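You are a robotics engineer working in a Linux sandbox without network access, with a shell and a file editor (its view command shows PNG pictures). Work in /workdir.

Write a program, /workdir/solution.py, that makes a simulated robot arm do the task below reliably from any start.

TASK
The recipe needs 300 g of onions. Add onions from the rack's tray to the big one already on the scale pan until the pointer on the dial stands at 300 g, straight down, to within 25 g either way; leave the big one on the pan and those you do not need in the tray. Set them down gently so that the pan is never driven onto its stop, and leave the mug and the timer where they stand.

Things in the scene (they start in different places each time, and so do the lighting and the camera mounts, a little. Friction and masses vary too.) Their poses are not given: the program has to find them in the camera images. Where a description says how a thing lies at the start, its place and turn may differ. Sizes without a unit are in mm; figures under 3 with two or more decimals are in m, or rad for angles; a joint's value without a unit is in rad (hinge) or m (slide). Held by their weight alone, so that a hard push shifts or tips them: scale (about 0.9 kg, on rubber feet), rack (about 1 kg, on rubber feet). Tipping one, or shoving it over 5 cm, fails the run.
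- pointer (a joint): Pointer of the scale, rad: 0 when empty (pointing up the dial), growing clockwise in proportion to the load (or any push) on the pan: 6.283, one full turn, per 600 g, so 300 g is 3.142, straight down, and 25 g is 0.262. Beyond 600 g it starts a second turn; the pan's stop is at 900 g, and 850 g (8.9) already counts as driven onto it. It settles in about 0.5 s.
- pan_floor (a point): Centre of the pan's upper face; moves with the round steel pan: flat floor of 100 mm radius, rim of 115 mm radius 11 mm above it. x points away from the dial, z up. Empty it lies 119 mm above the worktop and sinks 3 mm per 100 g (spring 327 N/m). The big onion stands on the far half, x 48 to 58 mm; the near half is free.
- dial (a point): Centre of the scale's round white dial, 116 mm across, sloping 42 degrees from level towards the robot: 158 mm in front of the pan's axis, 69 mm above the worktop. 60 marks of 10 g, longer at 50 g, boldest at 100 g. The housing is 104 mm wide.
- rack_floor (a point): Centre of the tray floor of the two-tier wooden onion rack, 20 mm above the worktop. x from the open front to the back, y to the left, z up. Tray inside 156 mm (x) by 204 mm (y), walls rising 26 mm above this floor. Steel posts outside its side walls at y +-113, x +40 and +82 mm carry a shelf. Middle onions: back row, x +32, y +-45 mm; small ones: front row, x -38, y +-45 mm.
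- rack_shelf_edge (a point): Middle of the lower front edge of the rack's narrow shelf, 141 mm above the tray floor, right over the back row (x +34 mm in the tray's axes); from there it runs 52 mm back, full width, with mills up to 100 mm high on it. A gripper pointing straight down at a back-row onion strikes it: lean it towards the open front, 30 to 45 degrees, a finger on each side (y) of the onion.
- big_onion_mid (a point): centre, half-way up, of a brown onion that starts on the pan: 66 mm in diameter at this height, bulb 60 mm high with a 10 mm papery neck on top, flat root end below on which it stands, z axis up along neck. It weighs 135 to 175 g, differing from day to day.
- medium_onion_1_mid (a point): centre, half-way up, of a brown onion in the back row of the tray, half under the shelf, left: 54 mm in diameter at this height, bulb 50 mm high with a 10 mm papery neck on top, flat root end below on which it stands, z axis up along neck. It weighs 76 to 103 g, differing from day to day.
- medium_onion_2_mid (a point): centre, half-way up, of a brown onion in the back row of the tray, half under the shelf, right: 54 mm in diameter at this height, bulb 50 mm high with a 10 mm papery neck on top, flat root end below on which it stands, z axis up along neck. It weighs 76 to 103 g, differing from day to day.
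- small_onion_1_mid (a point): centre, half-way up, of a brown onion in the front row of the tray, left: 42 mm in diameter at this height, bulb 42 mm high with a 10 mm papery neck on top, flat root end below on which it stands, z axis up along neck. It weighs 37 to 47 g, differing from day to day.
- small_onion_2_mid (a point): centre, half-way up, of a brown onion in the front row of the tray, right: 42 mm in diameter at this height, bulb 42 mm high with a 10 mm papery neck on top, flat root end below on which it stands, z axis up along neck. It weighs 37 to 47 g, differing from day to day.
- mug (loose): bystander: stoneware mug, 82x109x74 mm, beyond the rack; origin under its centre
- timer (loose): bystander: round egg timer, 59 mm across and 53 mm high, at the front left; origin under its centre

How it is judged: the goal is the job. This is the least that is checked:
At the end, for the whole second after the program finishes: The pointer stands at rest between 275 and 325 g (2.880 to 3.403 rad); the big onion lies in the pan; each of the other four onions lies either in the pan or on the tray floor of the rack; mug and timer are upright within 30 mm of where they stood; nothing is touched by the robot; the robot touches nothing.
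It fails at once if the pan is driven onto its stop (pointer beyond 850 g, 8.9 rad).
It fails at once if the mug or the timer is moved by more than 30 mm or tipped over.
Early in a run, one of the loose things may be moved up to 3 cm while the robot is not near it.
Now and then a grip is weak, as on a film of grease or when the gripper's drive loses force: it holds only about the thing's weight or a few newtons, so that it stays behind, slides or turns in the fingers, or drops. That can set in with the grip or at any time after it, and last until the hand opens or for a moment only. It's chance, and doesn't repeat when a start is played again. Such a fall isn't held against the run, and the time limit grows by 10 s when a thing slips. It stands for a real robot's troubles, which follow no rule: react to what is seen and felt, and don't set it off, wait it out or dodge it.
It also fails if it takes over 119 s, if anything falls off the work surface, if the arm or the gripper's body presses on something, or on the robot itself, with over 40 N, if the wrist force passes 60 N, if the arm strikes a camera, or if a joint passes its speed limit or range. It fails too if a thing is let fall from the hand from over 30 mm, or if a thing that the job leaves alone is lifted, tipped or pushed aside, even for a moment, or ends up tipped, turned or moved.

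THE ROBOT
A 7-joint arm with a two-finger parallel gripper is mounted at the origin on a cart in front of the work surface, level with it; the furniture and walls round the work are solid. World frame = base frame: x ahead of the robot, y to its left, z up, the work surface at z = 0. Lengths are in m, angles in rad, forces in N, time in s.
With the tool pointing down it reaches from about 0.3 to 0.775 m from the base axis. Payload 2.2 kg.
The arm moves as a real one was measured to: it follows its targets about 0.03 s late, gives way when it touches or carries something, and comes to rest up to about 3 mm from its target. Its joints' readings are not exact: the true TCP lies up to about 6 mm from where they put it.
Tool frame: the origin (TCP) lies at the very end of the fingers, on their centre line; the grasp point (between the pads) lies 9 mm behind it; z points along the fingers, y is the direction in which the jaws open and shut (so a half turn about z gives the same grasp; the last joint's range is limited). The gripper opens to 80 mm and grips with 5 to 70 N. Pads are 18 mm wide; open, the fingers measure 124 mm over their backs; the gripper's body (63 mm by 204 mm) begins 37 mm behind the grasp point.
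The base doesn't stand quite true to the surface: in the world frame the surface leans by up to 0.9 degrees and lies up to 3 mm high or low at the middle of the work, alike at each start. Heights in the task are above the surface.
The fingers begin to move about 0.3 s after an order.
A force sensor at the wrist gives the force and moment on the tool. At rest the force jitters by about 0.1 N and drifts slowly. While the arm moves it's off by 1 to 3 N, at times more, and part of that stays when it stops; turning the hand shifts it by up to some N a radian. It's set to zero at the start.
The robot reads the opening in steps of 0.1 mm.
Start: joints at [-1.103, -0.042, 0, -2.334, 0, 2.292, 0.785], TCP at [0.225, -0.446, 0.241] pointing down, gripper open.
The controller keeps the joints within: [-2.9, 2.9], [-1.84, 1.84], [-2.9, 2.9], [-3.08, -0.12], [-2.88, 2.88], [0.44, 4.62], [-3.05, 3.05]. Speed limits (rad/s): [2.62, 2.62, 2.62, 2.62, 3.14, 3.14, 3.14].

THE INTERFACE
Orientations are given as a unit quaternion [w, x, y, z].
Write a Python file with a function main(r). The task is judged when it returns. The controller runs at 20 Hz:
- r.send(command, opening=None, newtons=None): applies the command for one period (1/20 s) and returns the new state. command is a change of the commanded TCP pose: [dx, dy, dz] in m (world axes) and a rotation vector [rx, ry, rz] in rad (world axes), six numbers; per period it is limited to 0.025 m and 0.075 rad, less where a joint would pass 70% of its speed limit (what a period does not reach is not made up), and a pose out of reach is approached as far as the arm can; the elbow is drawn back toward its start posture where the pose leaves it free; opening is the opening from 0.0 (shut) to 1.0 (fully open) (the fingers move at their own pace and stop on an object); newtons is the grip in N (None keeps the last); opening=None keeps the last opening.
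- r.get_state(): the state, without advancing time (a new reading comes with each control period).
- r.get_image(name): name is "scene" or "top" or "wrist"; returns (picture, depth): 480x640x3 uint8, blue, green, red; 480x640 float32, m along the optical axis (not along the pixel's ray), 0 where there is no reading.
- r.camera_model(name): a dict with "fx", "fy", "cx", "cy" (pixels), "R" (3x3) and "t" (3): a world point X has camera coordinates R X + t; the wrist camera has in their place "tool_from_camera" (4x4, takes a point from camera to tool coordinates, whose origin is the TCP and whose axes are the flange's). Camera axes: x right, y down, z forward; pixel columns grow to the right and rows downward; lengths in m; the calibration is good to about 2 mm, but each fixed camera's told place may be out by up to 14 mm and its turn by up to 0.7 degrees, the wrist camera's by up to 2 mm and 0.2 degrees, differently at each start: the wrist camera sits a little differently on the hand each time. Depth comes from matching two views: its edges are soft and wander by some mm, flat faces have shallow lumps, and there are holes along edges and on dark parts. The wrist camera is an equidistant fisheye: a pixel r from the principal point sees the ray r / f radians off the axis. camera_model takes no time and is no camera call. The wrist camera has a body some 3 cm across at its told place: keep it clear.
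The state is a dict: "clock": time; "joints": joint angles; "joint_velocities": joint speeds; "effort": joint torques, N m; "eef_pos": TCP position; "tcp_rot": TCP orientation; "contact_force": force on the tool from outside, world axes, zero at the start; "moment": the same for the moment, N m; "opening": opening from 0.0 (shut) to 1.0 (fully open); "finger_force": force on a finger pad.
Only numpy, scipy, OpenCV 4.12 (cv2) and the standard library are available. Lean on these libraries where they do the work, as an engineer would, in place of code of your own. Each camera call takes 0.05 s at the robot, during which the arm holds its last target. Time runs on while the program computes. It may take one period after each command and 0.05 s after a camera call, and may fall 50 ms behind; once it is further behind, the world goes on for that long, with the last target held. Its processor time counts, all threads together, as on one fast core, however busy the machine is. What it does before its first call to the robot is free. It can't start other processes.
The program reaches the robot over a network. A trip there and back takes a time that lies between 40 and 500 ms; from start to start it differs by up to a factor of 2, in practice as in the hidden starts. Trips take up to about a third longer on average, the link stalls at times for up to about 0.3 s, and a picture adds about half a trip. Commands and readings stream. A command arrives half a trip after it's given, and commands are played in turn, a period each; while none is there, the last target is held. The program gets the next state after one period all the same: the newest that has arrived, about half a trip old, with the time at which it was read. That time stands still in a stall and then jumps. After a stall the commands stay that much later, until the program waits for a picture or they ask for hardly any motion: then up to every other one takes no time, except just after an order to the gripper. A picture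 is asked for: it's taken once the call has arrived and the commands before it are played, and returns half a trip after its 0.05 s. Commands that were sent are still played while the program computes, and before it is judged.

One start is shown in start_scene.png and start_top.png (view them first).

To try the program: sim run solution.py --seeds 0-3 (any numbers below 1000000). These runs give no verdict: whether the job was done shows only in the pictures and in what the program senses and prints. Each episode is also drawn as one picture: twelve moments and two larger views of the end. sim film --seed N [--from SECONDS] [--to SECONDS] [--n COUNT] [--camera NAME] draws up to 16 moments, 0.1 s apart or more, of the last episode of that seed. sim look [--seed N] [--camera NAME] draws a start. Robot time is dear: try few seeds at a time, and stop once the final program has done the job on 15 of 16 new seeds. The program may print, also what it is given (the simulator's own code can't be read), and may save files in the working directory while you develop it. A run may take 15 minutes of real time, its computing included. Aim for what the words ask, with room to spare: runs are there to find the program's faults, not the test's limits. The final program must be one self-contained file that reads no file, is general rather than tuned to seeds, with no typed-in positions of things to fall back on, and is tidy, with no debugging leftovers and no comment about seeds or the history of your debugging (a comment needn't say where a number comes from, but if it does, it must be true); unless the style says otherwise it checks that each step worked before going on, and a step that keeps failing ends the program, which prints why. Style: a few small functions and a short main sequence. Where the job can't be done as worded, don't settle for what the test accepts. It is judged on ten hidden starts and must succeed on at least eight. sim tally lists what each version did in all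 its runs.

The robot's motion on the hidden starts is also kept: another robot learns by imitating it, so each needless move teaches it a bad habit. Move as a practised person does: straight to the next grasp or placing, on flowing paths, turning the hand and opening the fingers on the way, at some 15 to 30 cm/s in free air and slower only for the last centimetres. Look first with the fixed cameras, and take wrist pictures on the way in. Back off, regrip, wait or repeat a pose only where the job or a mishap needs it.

View /workdir/start_scene.png

View /workdir/start_top.png

```bash
cd /workdir; ls -la; sim --help; sim run --help; sim look --help; sim film --help; nproc; python3 -c "import scipy,numpy;print(scipy.__version__,numpy.__version__)"
```

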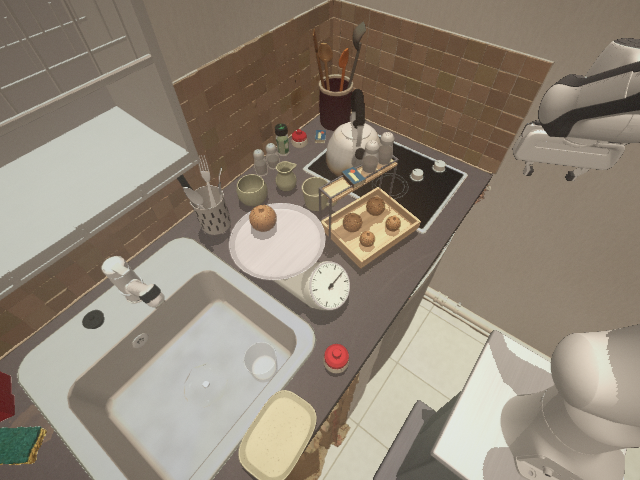

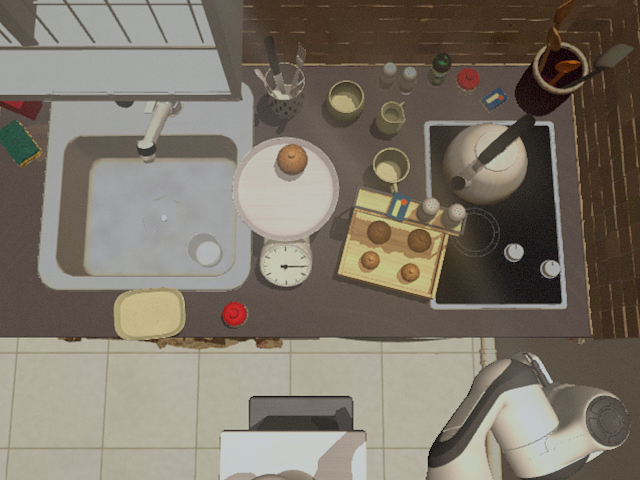

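```text
total 948
drwxr-xr-x  3 agent agent   4096 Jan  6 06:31 .
drwxr-xr-x 23 root  root    4096 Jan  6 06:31 ..
drwxr-xr-x  2 agent agent   4096 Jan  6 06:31 pics
-rw-r--r--  1 agent agent 457129 Jan  1  1970 start_scene.png
-rw-r--r--  1 agent agent 496322 Jan  1  1970 start_top.png
usage: sim [-h] {run,look,film,tally} ...

positional arguments:
  {run,look,film,tally}

options:
  -h, --help            show this help message and exit
usage: sim run [-h] [--seeds SEEDS] [--film] program

positional arguments:
  program

options:
  -h, --help     show this help message and exit
  --seeds SEEDS
  --film
usage: sim look [-h] [--seed SEED] [--camera CAMERA]

options:
  -h, --help       show this help message and exit
  --seed SEED
  --camera CAMERA
usage: sim film [-h] [--seed SEED] [--from START] [--to STOP] [--n N]
                [--camera CAMERA]

options:
  -h, --help       show this help message and exit
  --seed SEED
  --from START
  --to STOP
  --n N
  --camera CAMERA
4
1.16.1 2.3.5
```

```bash
cd /workdir; mkdir -p data; cat > cap.py <<'E'
import numpy as np, pickle, time, os
def main(r):
    d={'state':r.get_state()}
    for n in ('top','scene','wrist'):
        d[n]=r.get_image(n); d[n+'_m']=r.camera_model(n)
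        print(n,r.get_state()['clock'],d[n+'_m'])
    d['top2']=r.get_image('top')
    print(r.get_state())
    k=0
    while os.path.exists(f'data/cap{k}.pkl'): k+=1
    pickle.dump(d,open(f'data/cap_{int(abs(d["top_m"]["t"][0])*1e6)}.pkl','wb'))
    print(int(abs(d["top_m"]["t"][0])*1e6))
E
time sim run cap.py --seeds 0-3; ls data pics
```

```text
seed 0: ran (2.82 s)
  peaks (forces smoothed over 0.04 s; joint_speed as a share of its limit): {'wrist_N': 0.05, 'joint_speed': 0.0}
  printed:
    top 0.2583 {'fx': 625.6246107964371, 'fy': 625.6246107964371, 'cx': 314.0822893198666, 'cy': 236.15998626899727, 'R': array([[-0.01015434, -0.99982739,  0.01555882],
           [-0.98001647,  0.00685954, -0.19879806],
           [ 0.19865702, -0.01726656, -0.97991696]]), 't': array([-0.03835246,  0.60169161,  1.31673987])}
    scene 0.6417 {'fx': 356.24460397434336, 'fy': 356.24460397434336, 'cx': 321.376610155228, 'cy': 239.57253168563136, 'R': array([[-0.83992251, -0.54268895, -0.00434553],
           [-0.42372034,  0.66075529, -0.61956721],
           [ 0.33910361, -0.51854715, -0.78493158]]), 't': array([0.4212632 , 0.35586644, 0.70358354])}
    wrist 1.05 {'fx': 371.64829954431775, 'fy': 371.64829954431775, 'cx': 321.0118428775938, 'cy': 239.73793425231793, 'tool_from_camera': array([[-1.45056840e-04, -9.41158314e-01, -3.37965984e-01,
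             7.25161272e-02],
           [ 9.99999978e-01, -1.88345798e-04,  9.52947290e-05,
             1.09070684e-02],
           [-1.53341899e-04, -3.37965963e-01,  9.41158321e-01,
            -9.22102967e-02],
           [ 0.00000000e+00,  0.00000000e+00,  0.00000000e+00,
             1.00000000e+00]])}
    {'clock': 1.4083, 'joints': array([-1.10309933e+00, -4.17743007e-02,  9.84712220e-05, -2.33583491e+00,
            2.86874420e-05,  2.29215996e+00,  7.85405455e-01]), 'joint_velocities': array([ 1.49759284e-04, -3.14960128e-04,  1.82105670e-04, -2.88652667e-04,
            4.35590534e-05,  4.01470831e-04,  1.51684194e-03]), 'effort': array([  0.30813105, -27.59996291,   0.26903329,  21.44456115,
             0.4694994 ,   2.54445871,   0.09712764]), 'eef_pos': array([ 0.22513805, -0.44563946,  0.24050416]), 'tcp_rot': array([-5.05348199e-04,  8.51731717e-01, -5.23977270e-01, -8.04868009e-04]), 'contact_force': array([0.37448038, 0.01610754, 0.0127223 ]), 'moment': array([-0.00597321, -0.00574533,  0.00522976]), 'finger_force': 0.0, 'opening': 0.99927950310559}
    38352
seed 1: ran (3.36 s)
  peaks (forces smoothed over 0.04 s; joint_speed as a share of its limit): {'wrist_N': 0.05, 'joint_speed': 0.0}
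  printed:
    top 0.375 {'fx': 625.6246107964371, 'fy': 625.6246107964371, 'cx': 314.0822893198666, 'cy': 236.15998626899727, 'R': array([[-0.01870141, -0.99973716,  0.01326118],
           [-0.98433465,  0.01608434, -0.17557504],
           [ 0.1753156 , -0.01633694, -0.98437673]]), 't': array([-0.04018889,  0.55878328,  1.32183833])}
    scene 0.825 {'fx': 356.24460397434336, 'fy': 356.24460397434336, 'cx': 321.376610155228, 'cy': 239.57253168563136, 'R': array([[-0.79644905, -0.60468418,  0.00509515],
           [-0.47588369,  0.62155857, -0.62225369],
           [ 0.37310003, -0.49801806, -0.78279907]]), 't': array([0.45272929, 0.37902279, 0.6842828 ])}
    wrist 1.3083 {'fx': 371.64829954431775, 'fy': 371.64829954431775, 'cx': 321.0118428775938, 'cy': 239.73793425231793, 'tool_from_camera': array([[-1.45056840e-04, -9.41158314e-01, -3.37965984e-01,
             7.25159304e-02],
           [ 9.99999978e-01, -1.88345798e-04,  9.52947290e-05,
             1.09069849e-02],
           [-1.53341899e-04, -3.37965963e-01,  9.41158321e-01,
            -9.22081358e-02],
           [ 0.00000000e+00,  0.00000000e+00,  0.00000000e+00,
             1.00000000e+00]])}
    {'clock': 1.85, 'joints': array([-1.10310101e+00, -4.17891356e-02,  9.48602587e-05, -2.33583104e+00,
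            3.55509145e-05,  2.29215963e+00,  7.85414029e-01]), 'joint_velocities': array([ 0.00066095, -0.00039458,  0.0007356 ,  0.00033286, -0.00119266,
            0.00034855, -0.00010026]), 'effort': array([  0.28955656, -27.59905641,   0.25591106,  21.46141344,
             0.46103383,   2.54414079,   0.08604217]), 'eef_pos': array([ 0.22513766, -0.44564289,  0.2405132 ]), 'tcp_rot': array([-5.02791486e-04,  8.51726904e-01, -5.23985109e-01, -7.95658039e-04]), 'contact_force': array([0.02858274, 0.09196593, 0.1824773 ]), 'moment': array([-0.00625202,  0.00190917,  0.00278209]), 'finger_force': 0.0, 'opening': 0.99927950310559}
    40188
seed 2: ran (2.82 s)
  peaks (forces smoothed over 0.04 s; joint_speed as a share of its limit): {'wrist_N': 0.05, 'joint_speed': 0.0}
  printed:
    top 0.2917 {'fx': 625.6246107964371, 'fy': 625.6246107964371, 'cx': 314.0822893198666, 'cy': 236.15998626899727, 'R': array([[-0.0301561 , -0.99953521,  0.00446863],
           [-0.97981169,  0.02867649, -0.19785527],
           [ 0.19763516, -0.01034495, -0.98022106]]), 't': array([-0.03537731,  0.59027372,  1.34753423])}
    scene 0.6417 {'fx': 356.24460397434336, 'fy': 356.24460397434336, 'cx': 321.376610155228, 'cy': 239.57253168563136, 'R': array([[-0.80943909, -0.58714013,  0.00865052],
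           [-0.46606396,  0.63342102, -0.6177072 ],
           [ 0.35720127, -0.50402805, -0.78636059]]), 't': array([0.41677464, 0.36858544, 0.70082512])}
    wrist 1.0167 {'fx': 371.64829954431775, 'fy': 371.64829954431775, 'cx': 321.0118428775938, 'cy': 239.73793425231793, 'tool_from_camera': array([[-1.45056840e-04, -9.41158314e-01, -3.37965984e-01,
             7.25182097e-02],
           [ 9.99999978e-01, -1.88345798e-04,  9.52947290e-05,
             1.09081879e-02],
           [-1.53341899e-04, -3.37965963e-01,  9.41158321e-01,
            -9.22060416e-02],
           [ 0.00000000e+00,  0.00000000e+00,  0.00000000e+00,
             1.00000000e+00]])}
    {'clock': 1.4167, 'joints': array([-1.10310209e+00, -4.17850997e-02,  1.04738368e-04, -2.33582846e+00,
            2.82799658e-05,  2.29215232e+00,  7.85418149e-01]), 'joint_velocities': array([ 2.76275226e-04,  1.43067892e-03, -5.96844255e-04, -1.21475162e-04,
           -1.34409838e-04, -5.62948732e-05, -1.62637040e-04]), 'effort': array([  0.29944209, -27.60316746,   0.25688329,  21.44570614,
             0.46094882,   2.54821245,   0.09505835]), 'eef_pos': array([ 0.22514045, -0.44564046,  0.24051166]), 'tcp_rot': array([-5.02582662e-04,  8.51729384e-01, -5.23981071e-01, -8.00929385e-04]), 'contact_force': array([ 0.2813196 , -0.04401376, -0.09003371]), 'moment': array([-0.01003887,  0.00259842, -0.00038496]), 'finger_force': 0.0, 'opening': 0.99927950310559}
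    35377
seed 3: ran (2.7 s)
  peaks (forces smoothed over 0.04 s; joint_speed as a share of its limit): {'wrist_N': 0.05, 'joint_speed': 0.0}
  printed:
    top 0.25 {'fx': 625.6246107964371, 'fy': 625.6246107964371, 'cx': 314.0822893198666, 'cy': 236.15998626899727, 'R': array([[-0.01195064, -0.99982324,  0.01451434],
           [-0.98322978,  0.00910814, -0.18214346],
           [ 0.18197907, -0.01644766, -0.98316484]]), 't': array([-0.05525485,  0.5808059 ,  1.34708866])}
    scene 0.575 {'fx': 356.24460397434336, 'fy': 356.24460397434336, 'cx': 321.376610155228, 'cy': 239.57253168563136, 'R': array([[-0.79318265, -0.60840836,  0.02646782],
           [-0.49055544,  0.61257588, -0.61976299],
           [ 0.36085543, -0.50456918, -0.78434259]]), 't': array([0.42428896, 0.38462974, 0.70455972])}
    wrist 0.975 {'fx': 371.64829954431775, 'fy': 371.64829954431775, 'cx': 321.0118428775938, 'cy': 239.73793425231793, 'tool_from_camera': array([[-1.45056840e-04, -9.41158314e-01, -3.37965984e-01,
             7.25168860e-02],
           [ 9.99999978e-01, -1.88345798e-04,  9.52947290e-05,
             1.09074785e-02],
           [-1.53341899e-04, -3.37965963e-01,  9.41158321e-01,
            -9.22088041e-02],
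           [ 0.00000000e+00,  0.00000000e+00,  0.00000000e+00,
             1.00000000e+00]])}
    {'clock': 1.3, 'joints': array([-1.10309552e+00, -4.17933101e-02,  1.00729578e-04, -2.33583045e+00,
            3.91890423e-05,  2.29214820e+00,  7.85419325e-01]), 'joint_velocities': array([ 0.0008308 , -0.0003485 , -0.00160834, -0.0006687 ,  0.00012436,
           -0.00062515, -0.00023348]), 'effort': array([  0.30342549, -27.59939615,   0.264042  ,  21.45681892,
             0.46525953,   2.55399001,   0.10231586]), 'eef_pos': array([ 0.2251422 , -0.44563849,  0.24051454]), 'tcp_rot': array([-5.05589326e-04,  8.51727859e-01, -5.23983550e-01, -7.97850559e-04]), 'contact_force': array([-0.24898533, -0.16521401,  0.01575658]), 'moment': array([-0.00376059, -0.00131685, -0.00262425]), 'finger_force': 0.0, 'opening': 0.99927950310559}
    55254
4 run
data:
cap_35377.pkl
cap_38352.pkl
cap_40188.pkl
cap_55254.pkl

pics:

real	0m24.288s
user	0m0.029s
sys	0m0.004s
```

```bash
cd /workdir; sim run cap.py --seeds 4-11 | grep -c ran; ls pics; cat > viz.py <<'E'
import pickle,glob,cv2,numpy as np
fs=sorted(glob.glob('data/cap_*.pkl'))
ims=[pickle.load(open(f,'rb'))['top'][0][100:350,190:510] for f in fs]
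ims=[cv2.resize(i,None,fx=1.5,fy=1.5,interpolation=cv2.INTER_CUBIC) for i in ims]
cv2.imwrite('v.png',np.vstack([np.hstack(ims[i:i+4]) for i in range(0,12,4)]))
d=pickle.load(open(fs[0],'rb'))
out=[]
for n in('top','scene'):
    im,z=d[n];m=d[n+'_m']
    v,u=np.mgrid[:480,:640]
    P=np.dstack([(u-m['cx'])/m['fx']*z,(v-m['cy'])/m['fy']*z,z])
    W=(P-m['t'])@m['R']
    h=cv2.applyColorMap(np.clip((W[...,2]+.02)/.22*255,0,255).astype('u1'),cv2.COLORMAP_TURBO);h[z==0]=0
    sl=np.s_[100:350,190:510]
    out.append(cv2.resize(np.hstack([im[sl],h[sl]]),None,fx=3,fy=3,interpolation=cv2.INTER_NEAREST))
cv2.imwrite('v2.png',np.vstack(out))
cv2.imwrite('v3.png',d['wrist'][0])
E
python3 viz.py
```

View /workdir/v.png

View /workdir/v2.png

View /workdir/v3.png

```text
8
```

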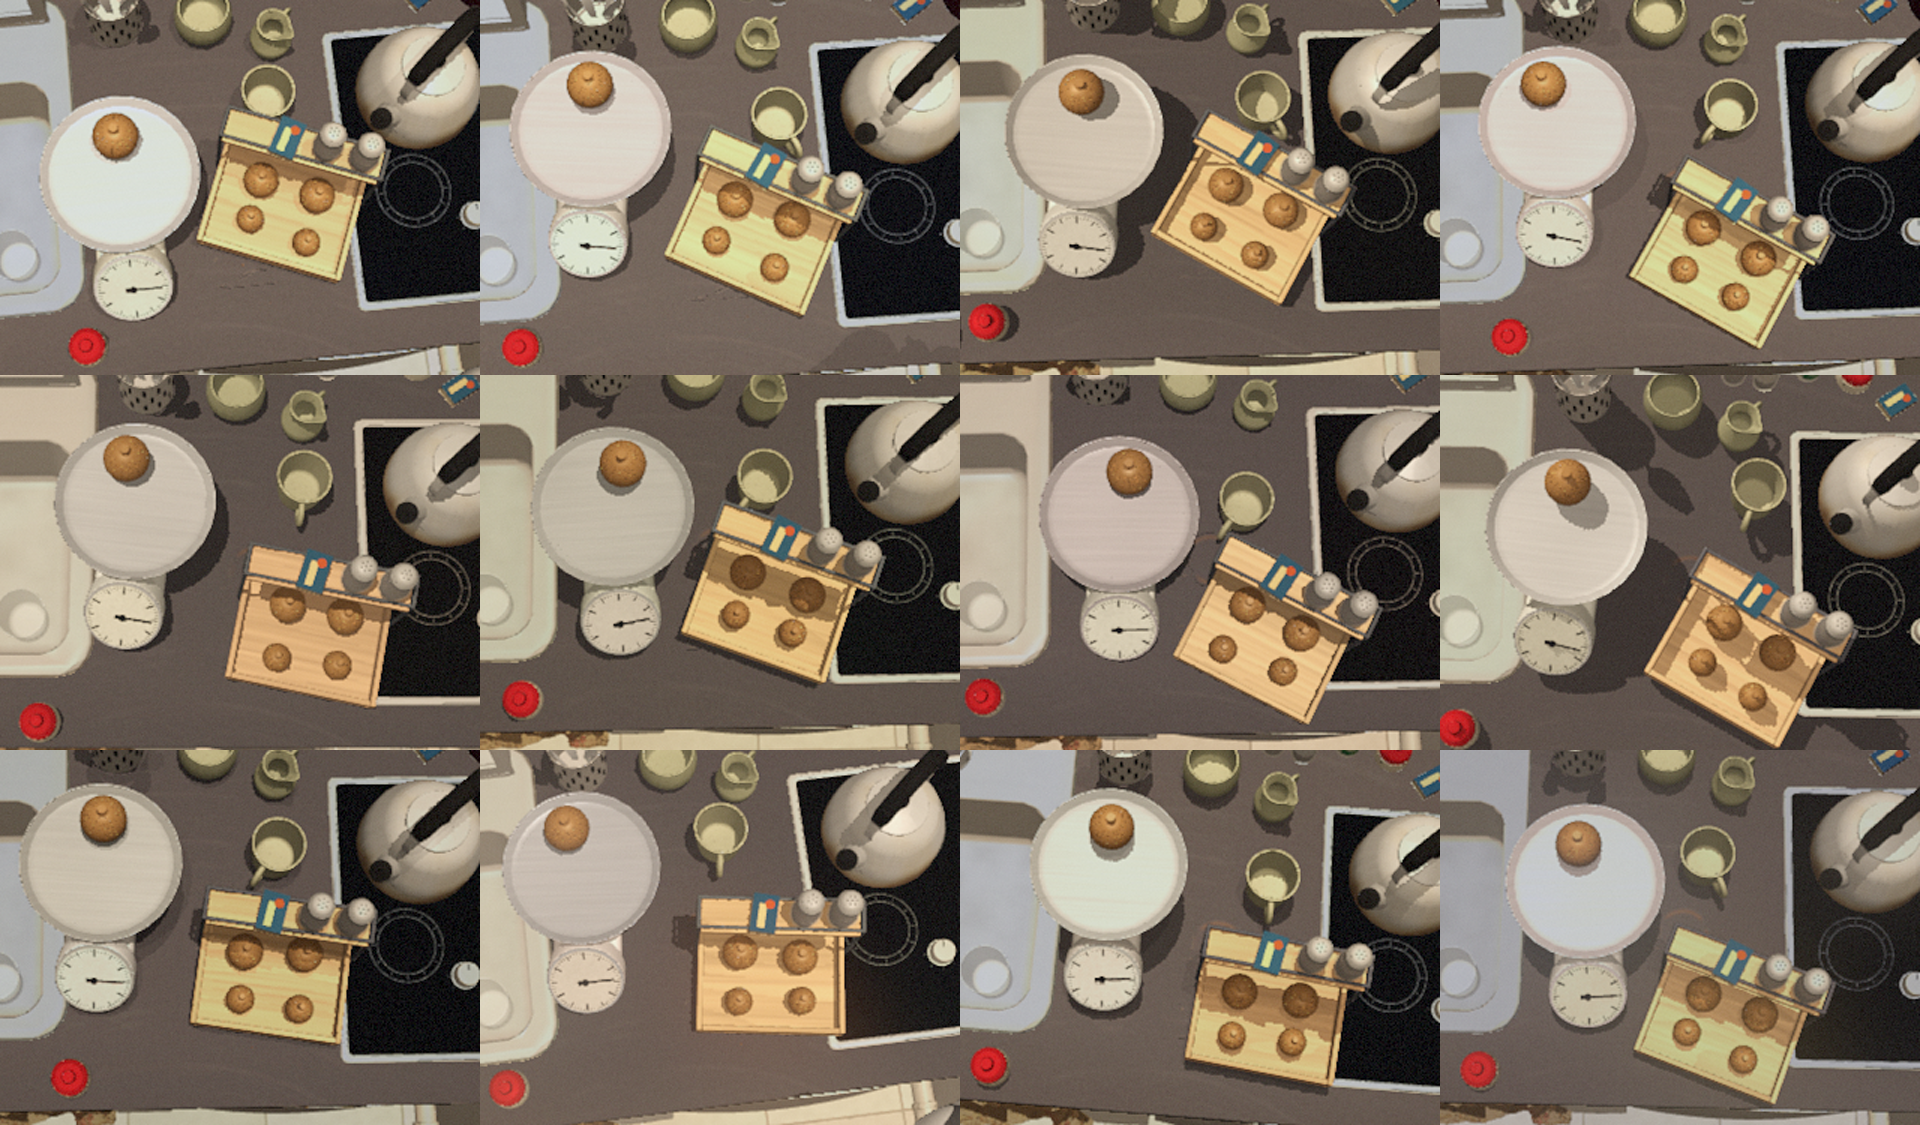

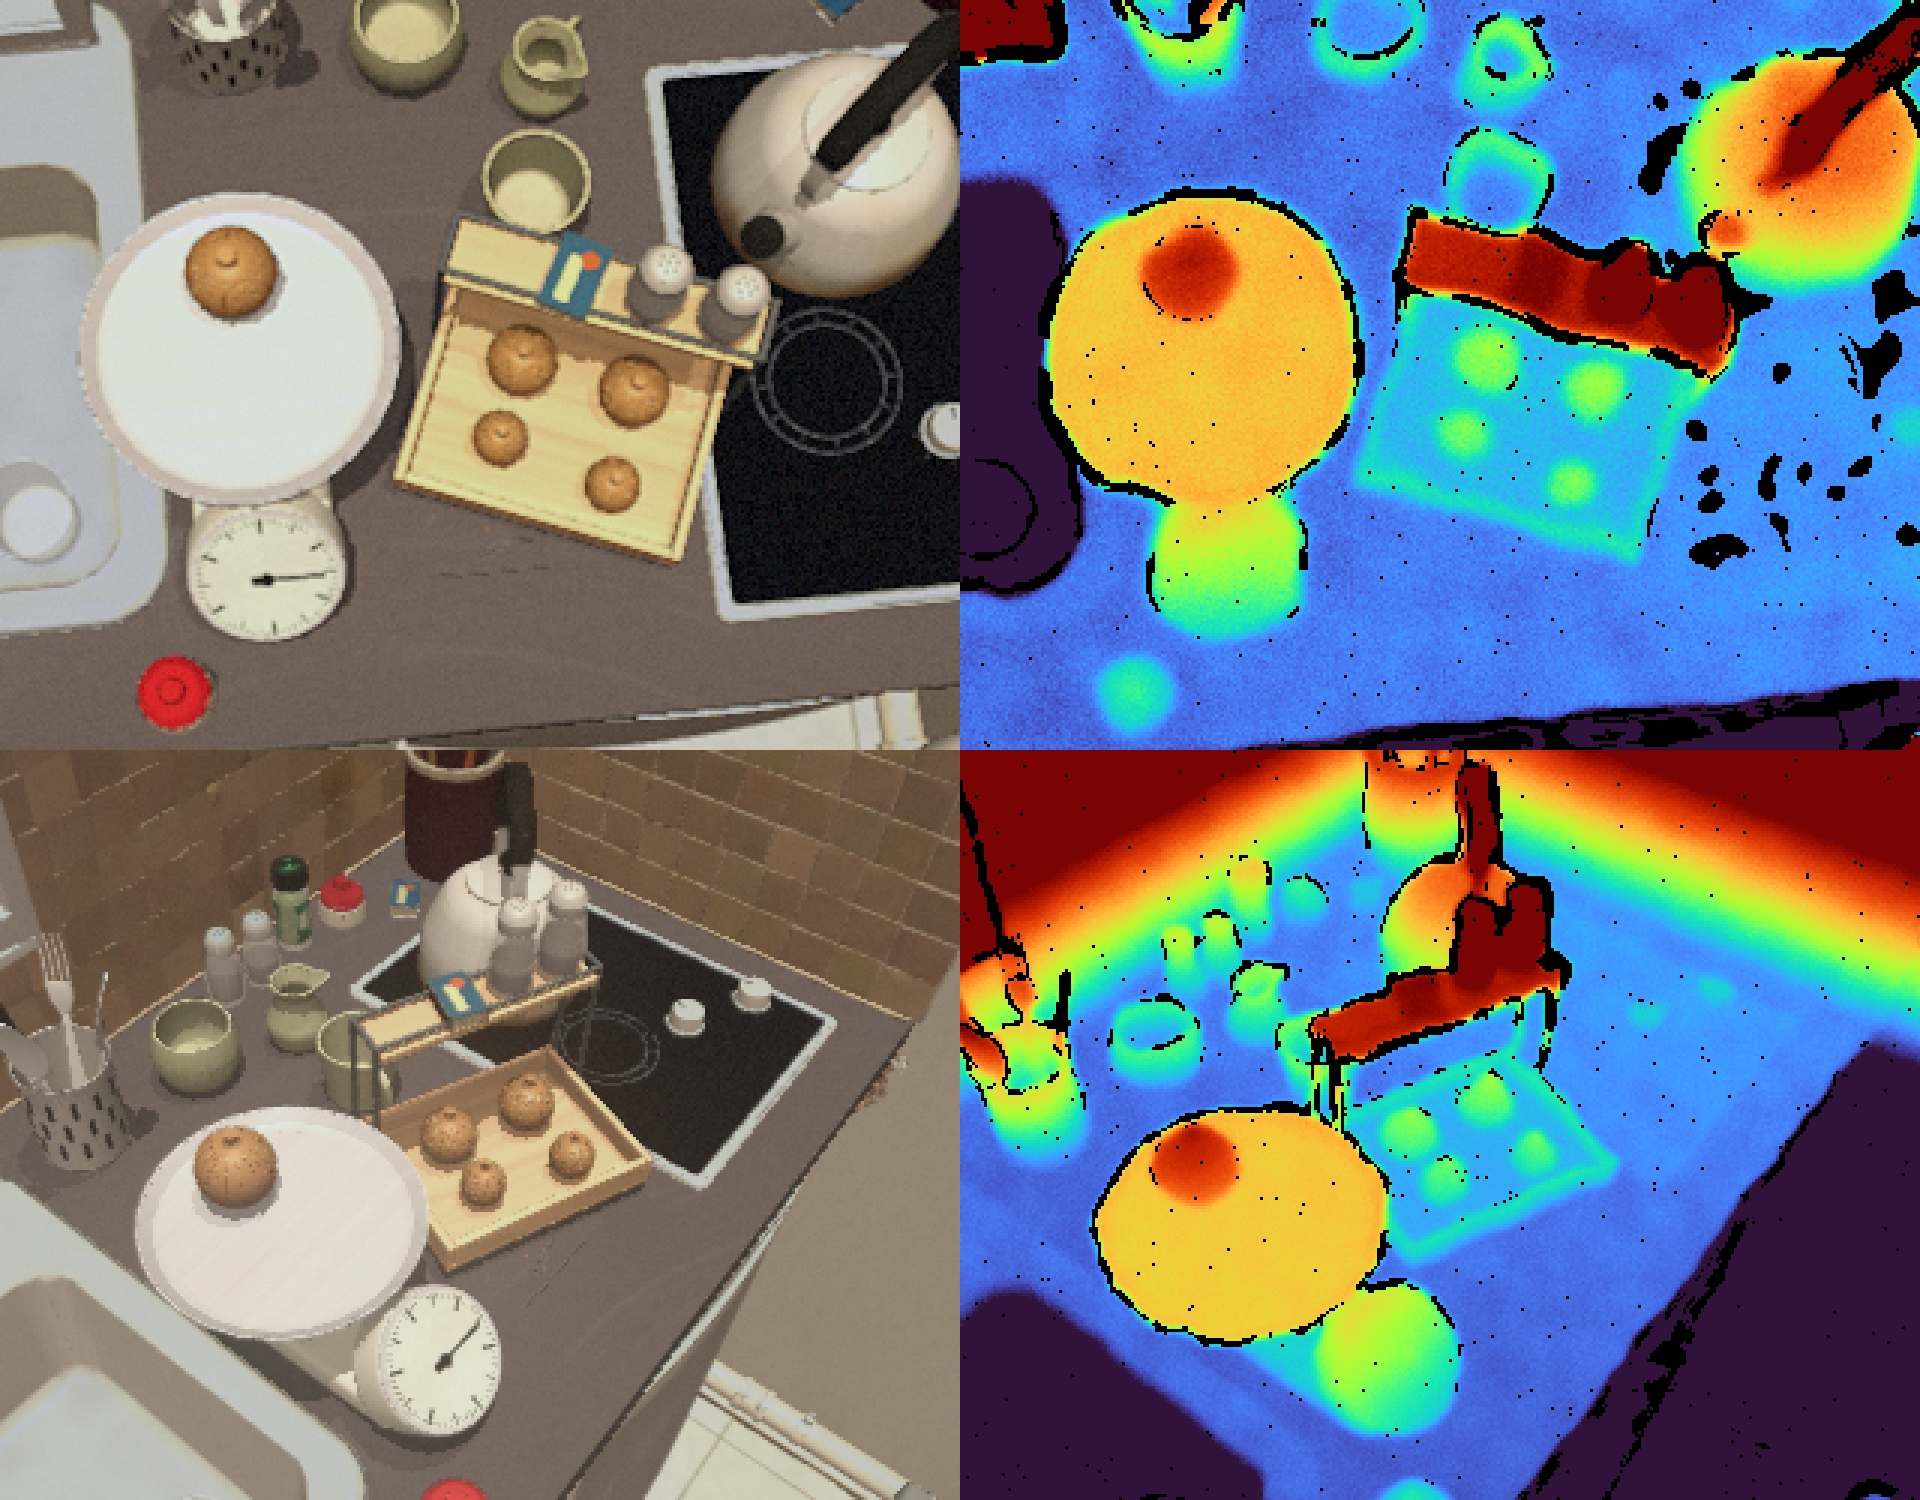

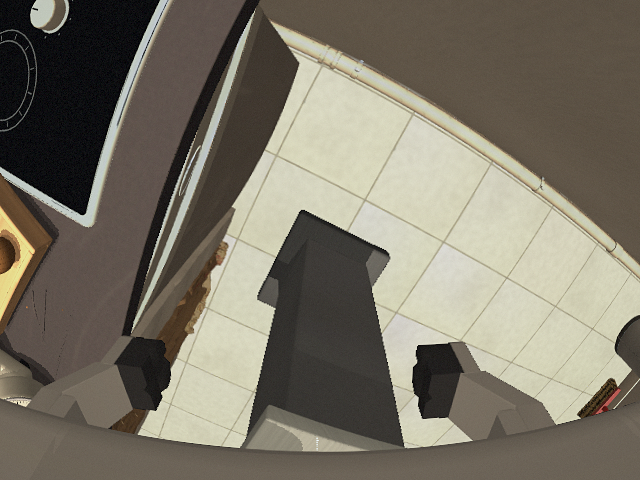

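```bash
cd /workdir; cat > p1.py <<'E'
import pickle,glob,cv2,numpy as np
fs=sorted(glob.glob('data/cap_*.pkl'))
def cloud(d,n):
    im,z=d[n];m=d[n+'_m']
    v,u=np.mgrid[:480,:640]
    P=np.dstack([(u-m['cx'])/m['fx']*z,(v-m['cy'])/m['fy']*z,z])
    W=(P-m['t'])@m['R'];W[z==0]=np.nan
    return im,W
out=[];o2=[]
for f in fs:
    d=pickle.load(open(f,'rb'))
    im,W=cloud(d,'top')
    p=W[::3,::3].reshape(-1,3);p=p[(abs(p[:,2])<.04)&(p[:,0]>.3)&(p[:,0]<.9)&(abs(p[:,1])<.4)]
    A=np.c_[p[:,:2],np.ones(len(p))];c=np.array([0,0,np.median(p[:,2])])
    for t in(.02,.01,.005,.003,.003):
        k=abs(A@c-p[:,2])<t;c=np.linalg.lstsq(A[k],p[k,2],rcond=None)[0]
    h=W[...,2]-W[...,0]*c[0]-W[...,1]*c[1]-c[2]
    print(f,c.round(4),k.mean().round(2),(-d['top_m']['R'].T@d['top_m']['t']).round(3),(-d['scene_m']['R'].T@d['scene_m']['t']).round(3))
    hsv=cv2.cvtColor(im,cv2.COLOR_BGR2HSV)
    sl=np.s_[120:330,210:490]
    hh=cv2.applyColorMap(np.clip(np.nan_to_num(h)/.08*255,0,255).astype('u1'),cv2.COLORMAP_TURBO)
    out.append(np.hstack([im[sl],hh[sl],cv2.applyColorMap(hsv[...,1],cv2.COLORMAP_TURBO)[sl],cv2.applyColorMap(np.clip(hsv[...,0].astype(int)*7,0,255).astype('u1'),cv2.COLORMAP_TURBO)[sl]]))
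cv2.imwrite('v.png',cv2.resize(np.vstack([out[i] for i in(0,2,4,5,7,11)]),None,fx=1.5,fy=1.5))
d=pickle.load(open(fs[0],'rb'))
im,z=d['wrist']
print(z[z>0].min())
cv2.imwrite('v2.png',np.hstack([im,cv2.applyColorMap(np.clip(z/.3*255,0,255).astype('u1'),cv2.COLORMAP_TURBO)]))
E
python3 p1.py
```

View /workdir/v.png

View /workdir/v2.png

```text
data/cap_13239.pkl [-0.0062 -0.0109  0.0159] 0.37 [ 0.297 -0.029  1.425] [0.256 0.383 0.789]
data/cap_17006.pkl [-0.0061 -0.0137 -0.0064] 0.32 [ 0.321 -0.031  1.393] [0.277 0.387 0.798]
data/cap_35377.pkl [ 0.0019 -0.0097  0.0131] 0.36 [ 0.311 -0.038  1.438] [0.259 0.364 0.775]
data/cap_35561.pkl [-0.0037 -0.0101  0.0022] 0.32 [ 0.298 -0.031  1.425] [0.277 0.391 0.772]
data/cap_38352.pkl [-0.0051 -0.0074  0.0077] 0.35 [ 0.328 -0.02   1.411] [0.266 0.358 0.775]
data/cap_40188.pkl [-0.0053 -0.0046  0.0021] 0.33 [ 0.318 -0.028  1.4  ] [0.286 0.379 0.769]
data/cap_55254.pkl [-0.0044 -0.0188  0.0111] 0.34 [ 0.325 -0.038  1.431] [0.271 0.378 0.78 ]
data/cap_63863.pkl [-0.0104 -0.014   0.0071] 0.35 [ 0.295 -0.033  1.401] [0.252 0.384 0.789]
data/cap_74705.pkl [ 0.0095 -0.0122  0.0026] 0.33 [ 0.317 -0.023  1.399] [0.25  0.371 0.766]
data/cap_793.pkl [-0.003  -0.002   0.0081] 0.36 [ 0.312 -0.04   1.432] [0.253 0.387 0.771]
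data/cap_80605.pkl [-0.0008 -0.012   0.0042] 0.34 [ 0.301 -0.032  1.428] [0.258 0.395 0.771]
data/cap_83052.pkl [ 0.0009 -0.0199  0.0066] 0.34 [ 0.303 -0.048  1.432] [0.286 0.393 0.798]
0.05000018
```

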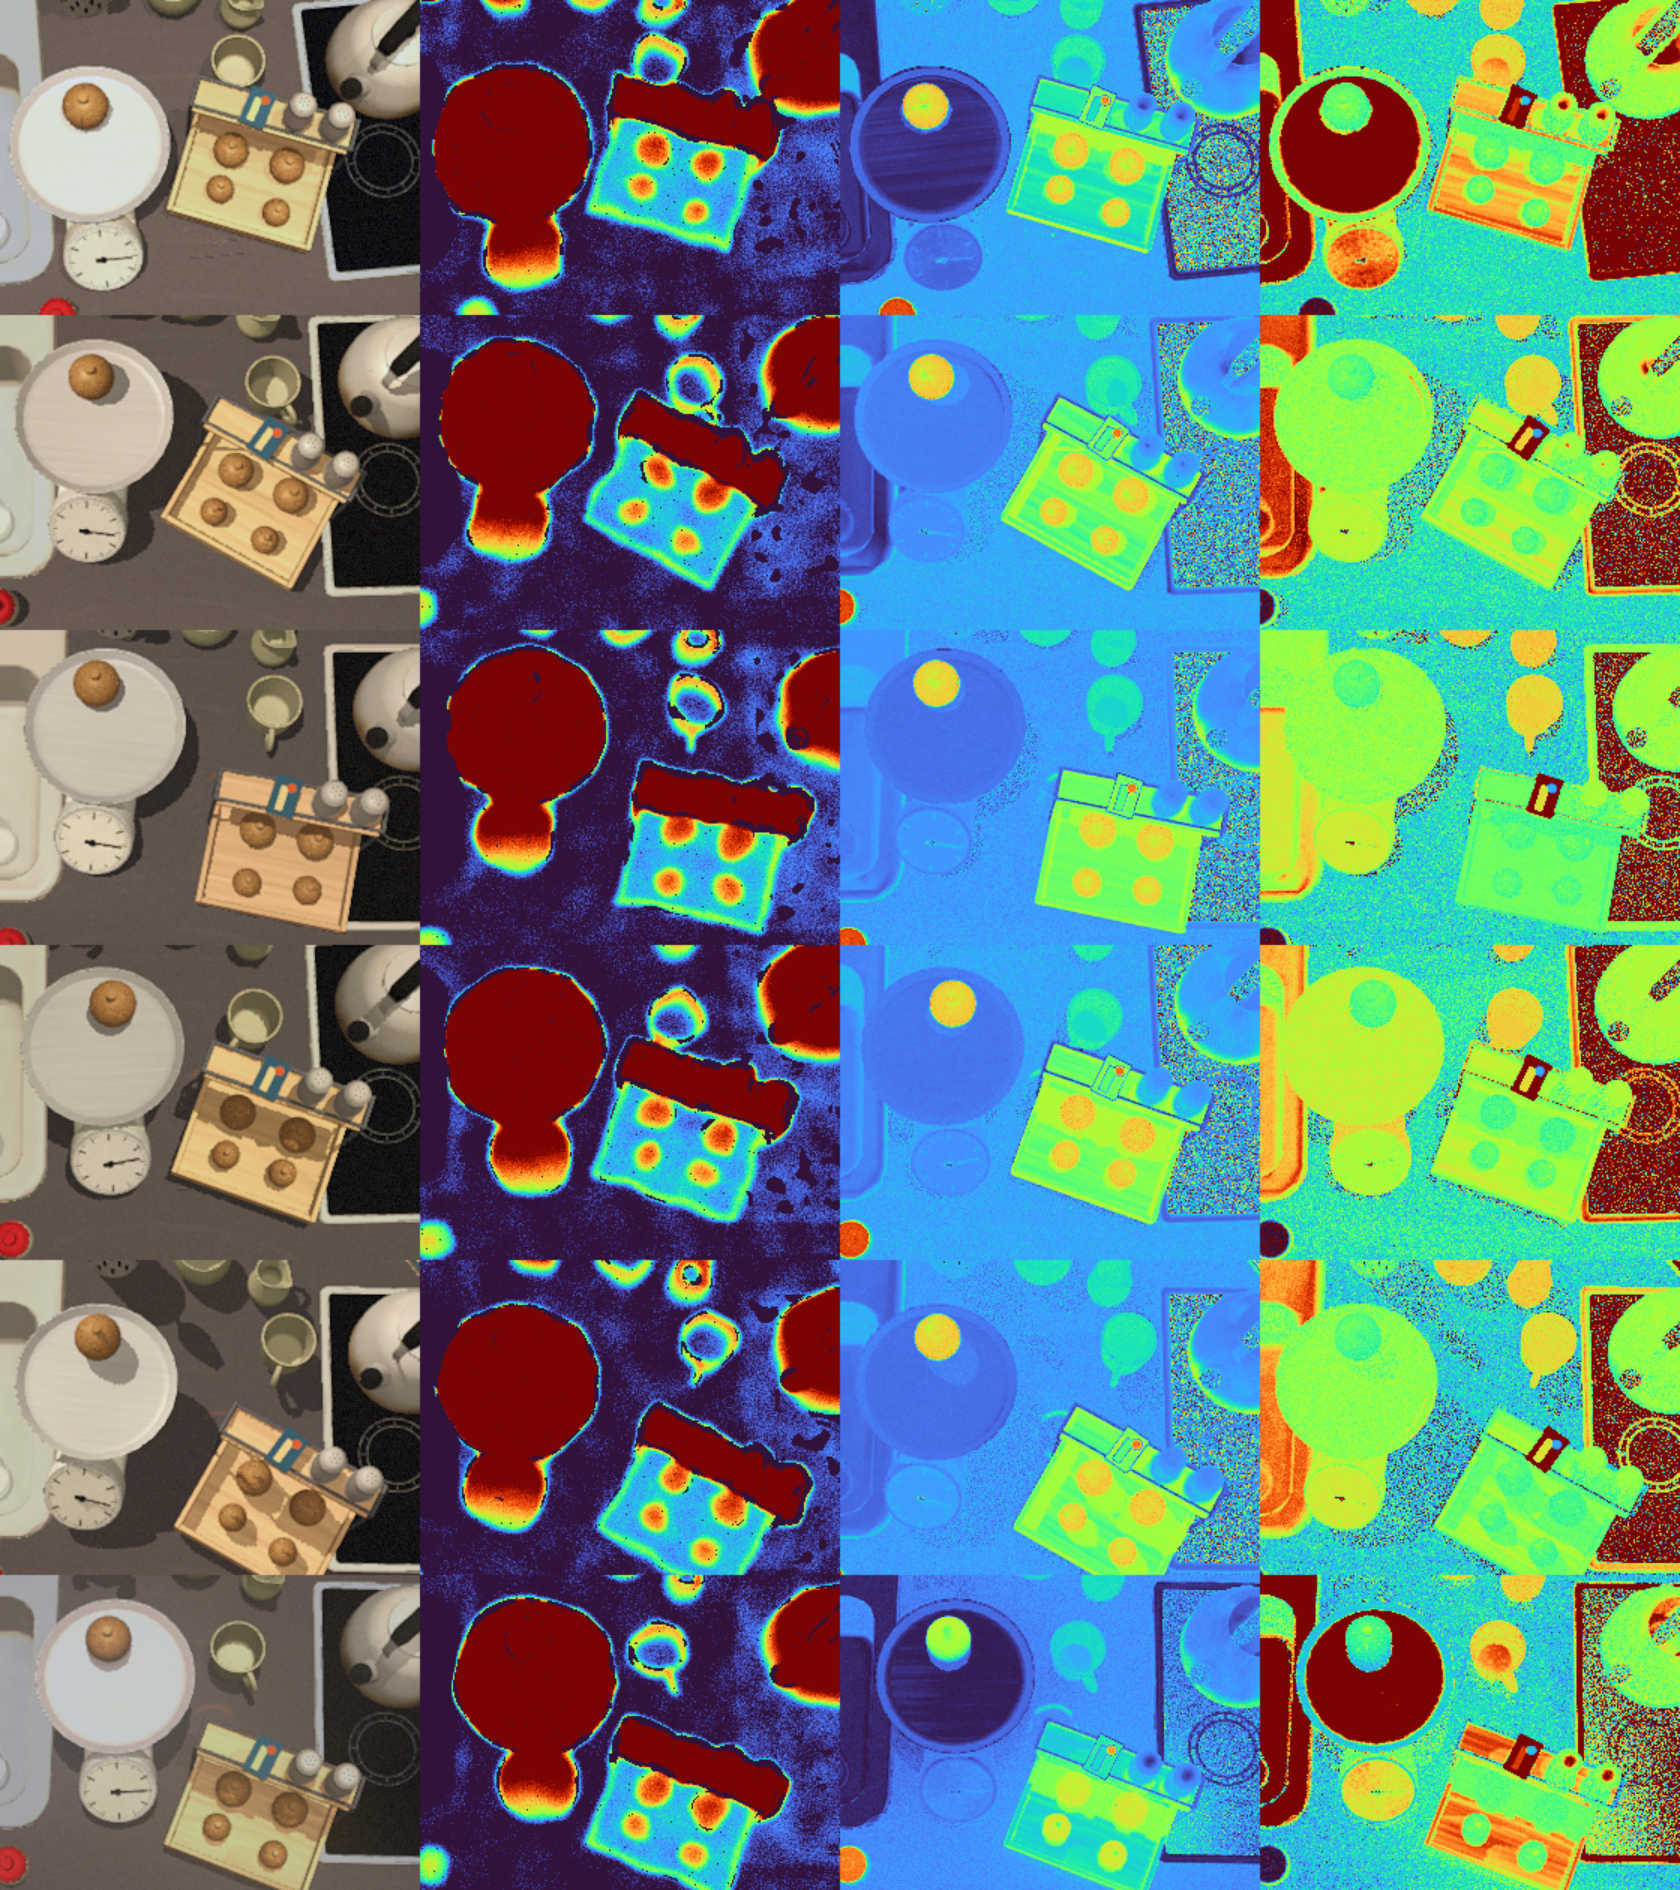

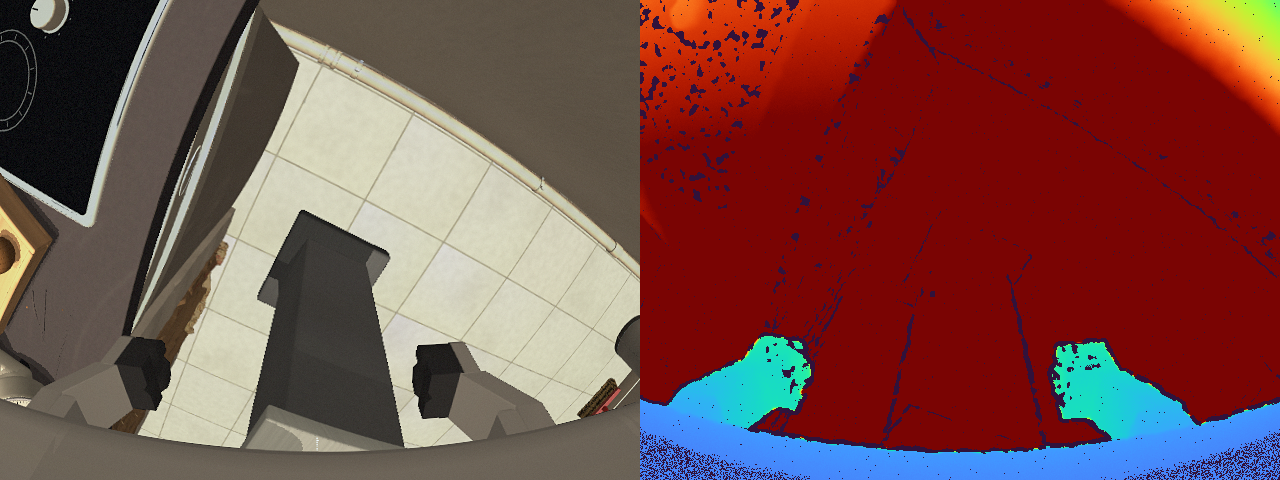

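```bash
cd /workdir; cat > p2.py <<'E'
import pickle,glob,cv2,numpy as np,time
from scipy.spatial.transform import Rotation
fs=sorted(glob.glob('data/cap_*.pkl'))
V,U=np.mgrid[:480,:640].astype(np.float32)
class View:
    def __init__(s,d,n):
        s.im,z=d[n];m=d[n+'_m']
        s.K=np.array([[m['fx'],0,m['cx']],[0,m['fy'],m['cy']],[0,0,1]])
        z=np.where(z>0,z,np.nan)
        P=np.dstack([(U-m['cx'])/m['fx']*z,(V-m['cy'])/m['fy']*z,z])
        W=(P-m['t'])@m['R']
        p=W[::4,::4].reshape(-1,3);p=p[(abs(p[:,2])<.04)&(p[:,0]>.3)&(p[:,0]<.9)&(abs(p[:,1])<.4)]
        A=np.c_[p[:,:2],np.ones(len(p))];c=np.array([0,0,np.median(p[:,2])])
        for t in(.02,.01,.005,.003,.003):
            k=abs(A@c-p[:,2])<t;c=np.linalg.lstsq(A[k],p[k,2],rcond=None)[0]
        Q=Rotation.from_rotvec([c[1],-c[0],0]).as_matrix()
        s.R=m['R']@Q;s.t=m['t']+m['R'][:,2]*c[2]
        s.W=(P-s.t)@s.R
        s.hsv=cv2.cvtColor(cv2.blur(s.im,(3,3)),cv2.COLOR_BGR2HSV)
    def warp(s,img,o,ex,ey,size):
        H=s.K@np.c_[s.R@ex,s.R@ey,s.R@o+s.t]
        return cv2.warpPerspective(img,H,size,flags=cv2.INTER_CUBIC|cv2.WARP_INVERSE_MAP)
def pan(v):
    h=v.W[...,2]
    m=v.warp(((h>.103)&(h<.135)).astype('f4'),np.array([.2,-.5,.123]),[.002,0,0],[0,.002,0],(400,500))
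    r=np.hypot(*np.mgrid[-65:66,-65:66])*.002
    k=np.where(r<.115,1.,np.where(r<.13,-1,0)).astype('f4')
    sc=cv2.filter2D(m,-1,k/(k>0).sum())
    _,b,_,loc=cv2.minMaxLoc(sc)
    c=np.array([.2,-.5])+np.array(loc)*.002
    d=v.W[...,:2]-c;rho=np.hypot(d[...,0],d[...,1])
    k=(abs(rho-.165)<.03)&(abs(h-.069-(.158-rho)*np.tan(np.radians(42)))<.008)&(d[...,0]<0)&(v.hsv[...,1]<70)&(v.hsv[...,2]>100)
    a=np.arctan2(-d[k][:,1],-d[k][:,0])
    return c,np.median(a),b
def rack(v):
    h=v.W[...,2]
    m=((v.hsv[...,1]>70)&(v.hsv[...,2]>50)&(h>.008)&(h<.09)&(v.hsv[...,0]<35)).astype('u1')
    m=cv2.morphologyEx(m,cv2.MORPH_OPEN,np.ones((3,3)))
    n,l,st,_=cv2.connectedComponentsWithStats(m)
    i=1+st[1:,4].argmax()
    return cv2.minAreaRect(v.W[l==i][:,:2].astype('f4')),st[i,4],np.sort(st[1:,4])[-2]
if __name__=='__main__':
  out=[]
  for f in fs:
    d=pickle.load(open(f,'rb'));row=[]
    for n in('top','scene'):
        t=time.time();v=View(d,n);c,a,b=pan(v)
        x=np.array([np.cos(a),np.sin(a),0]);y=np.array([-np.sin(a),np.cos(a),0]);s=np.radians(42)
        up=x*np.cos(s)+np.array([0,0,np.sin(s)]);o=np.r_[c,.069]-.158*x
        k=.0005
        row.append(v.warp(v.im,o+150*k*(y+up),-y*k,-up*k,(301,301)))
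        print(n,c.round(3),round(np.degrees(a),1),round(b,2),round(time.time()-t,3),end=' ')
        if n=='top':
            rc=rack(v);print(np.round(rc[0][0],3),np.round(rc[0][1],3),round(rc[0][2],1),rc[1:],end=' ')
    print()
    out.append(np.hstack(row))
  cv2.imwrite('v.png',np.vstack([np.hstack(out[i:i+3]) for i in range(0,12,3)]))
E
python3 p2.py
```

View /workdir/v.png

```text
top [0.626 0.016] -1.2 0.81 0.081 [ 0.57  -0.213] [0.23  0.158] 67.7 (np.int32(6724), np.int32(4144)) scene [0.644 0.022] -2.0 0.82 0.074 
top [0.696 0.036] -6.8 0.8 0.067 [ 0.537 -0.186] [0.229 0.151] 61.7 (np.int32(6833), np.int32(4276)) scene [0.708 0.036] -6.9 0.83 0.075 
top [0.68  0.038] -2.4 0.79 0.07 [ 0.555 -0.19 ] [0.232 0.154] 59.1 (np.int32(6633), np.int32(3909)) scene [0.67  0.042] -8.6 0.83 0.07 
top [0.698 0.036] -4.1 0.79 0.05 [ 0.485 -0.189] [0.231 0.145] 60.1 (np.int32(6224), np.int32(4031)) scene [0.714 0.036] -5.0 0.82 0.055 
top [0.7   0.026] -5.9 0.81 0.059 [ 0.506 -0.225] [0.23  0.148] 77.9 (np.int32(6567), np.int32(4213)) scene [0.69  0.026] -7.3 0.83 0.057 
top [0.648 0.02 ] 1.6 0.81 0.064 [ 0.51  -0.199] [0.231 0.15 ] 69.1 (np.int32(6641), np.int32(4219)) scene [0.672 0.008] 1.5 0.83 0.065 
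top [ 0.66  -0.026] -2.1 0.83 0.06 [ 0.478 -0.23 ] [0.231 0.146] 61.7 (np.int32(6619), np.int32(4062)) scene [ 0.668 -0.01 ] -1.2 0.84 0.054 
top [0.644 0.034] -4.9 0.81 0.07 [ 0.466 -0.213] [0.23 0.15] 60.9 (np.int32(6886), np.int32(4143)) scene [0.664 0.03 ] -8.8 0.84 0.059 
top [0.69 0.04] -4.2 0.81 0.057 [ 0.532 -0.206] [0.23  0.149] 81.7 (np.int32(6693), np.int32(4332)) scene [0.688 0.042] -4.2 0.82 0.064 
top [0.706 0.03 ] -7.1 0.82 0.063 [ 0.517 -0.229] [0.233 0.15 ] 81.0 (np.int32(6407), np.int32(4064)) scene [0.716 0.036] -6.9 0.83 0.064 
top [0.71 0.03] 2.8 0.82 0.073 [ 0.508 -0.223] [0.23  0.147] 83.7 (np.int32(6560), np.int32(4127)) scene [0.694 0.032] -2.4 0.82 0.077 
top [ 0.664 -0.004] 1.3 0.83 0.071 [ 0.461 -0.211] [0.23  0.145] 70.0 (np.int32(6420), np.int32(3965)) scene [0.676 0.006] 0.3 0.82 0.067
```

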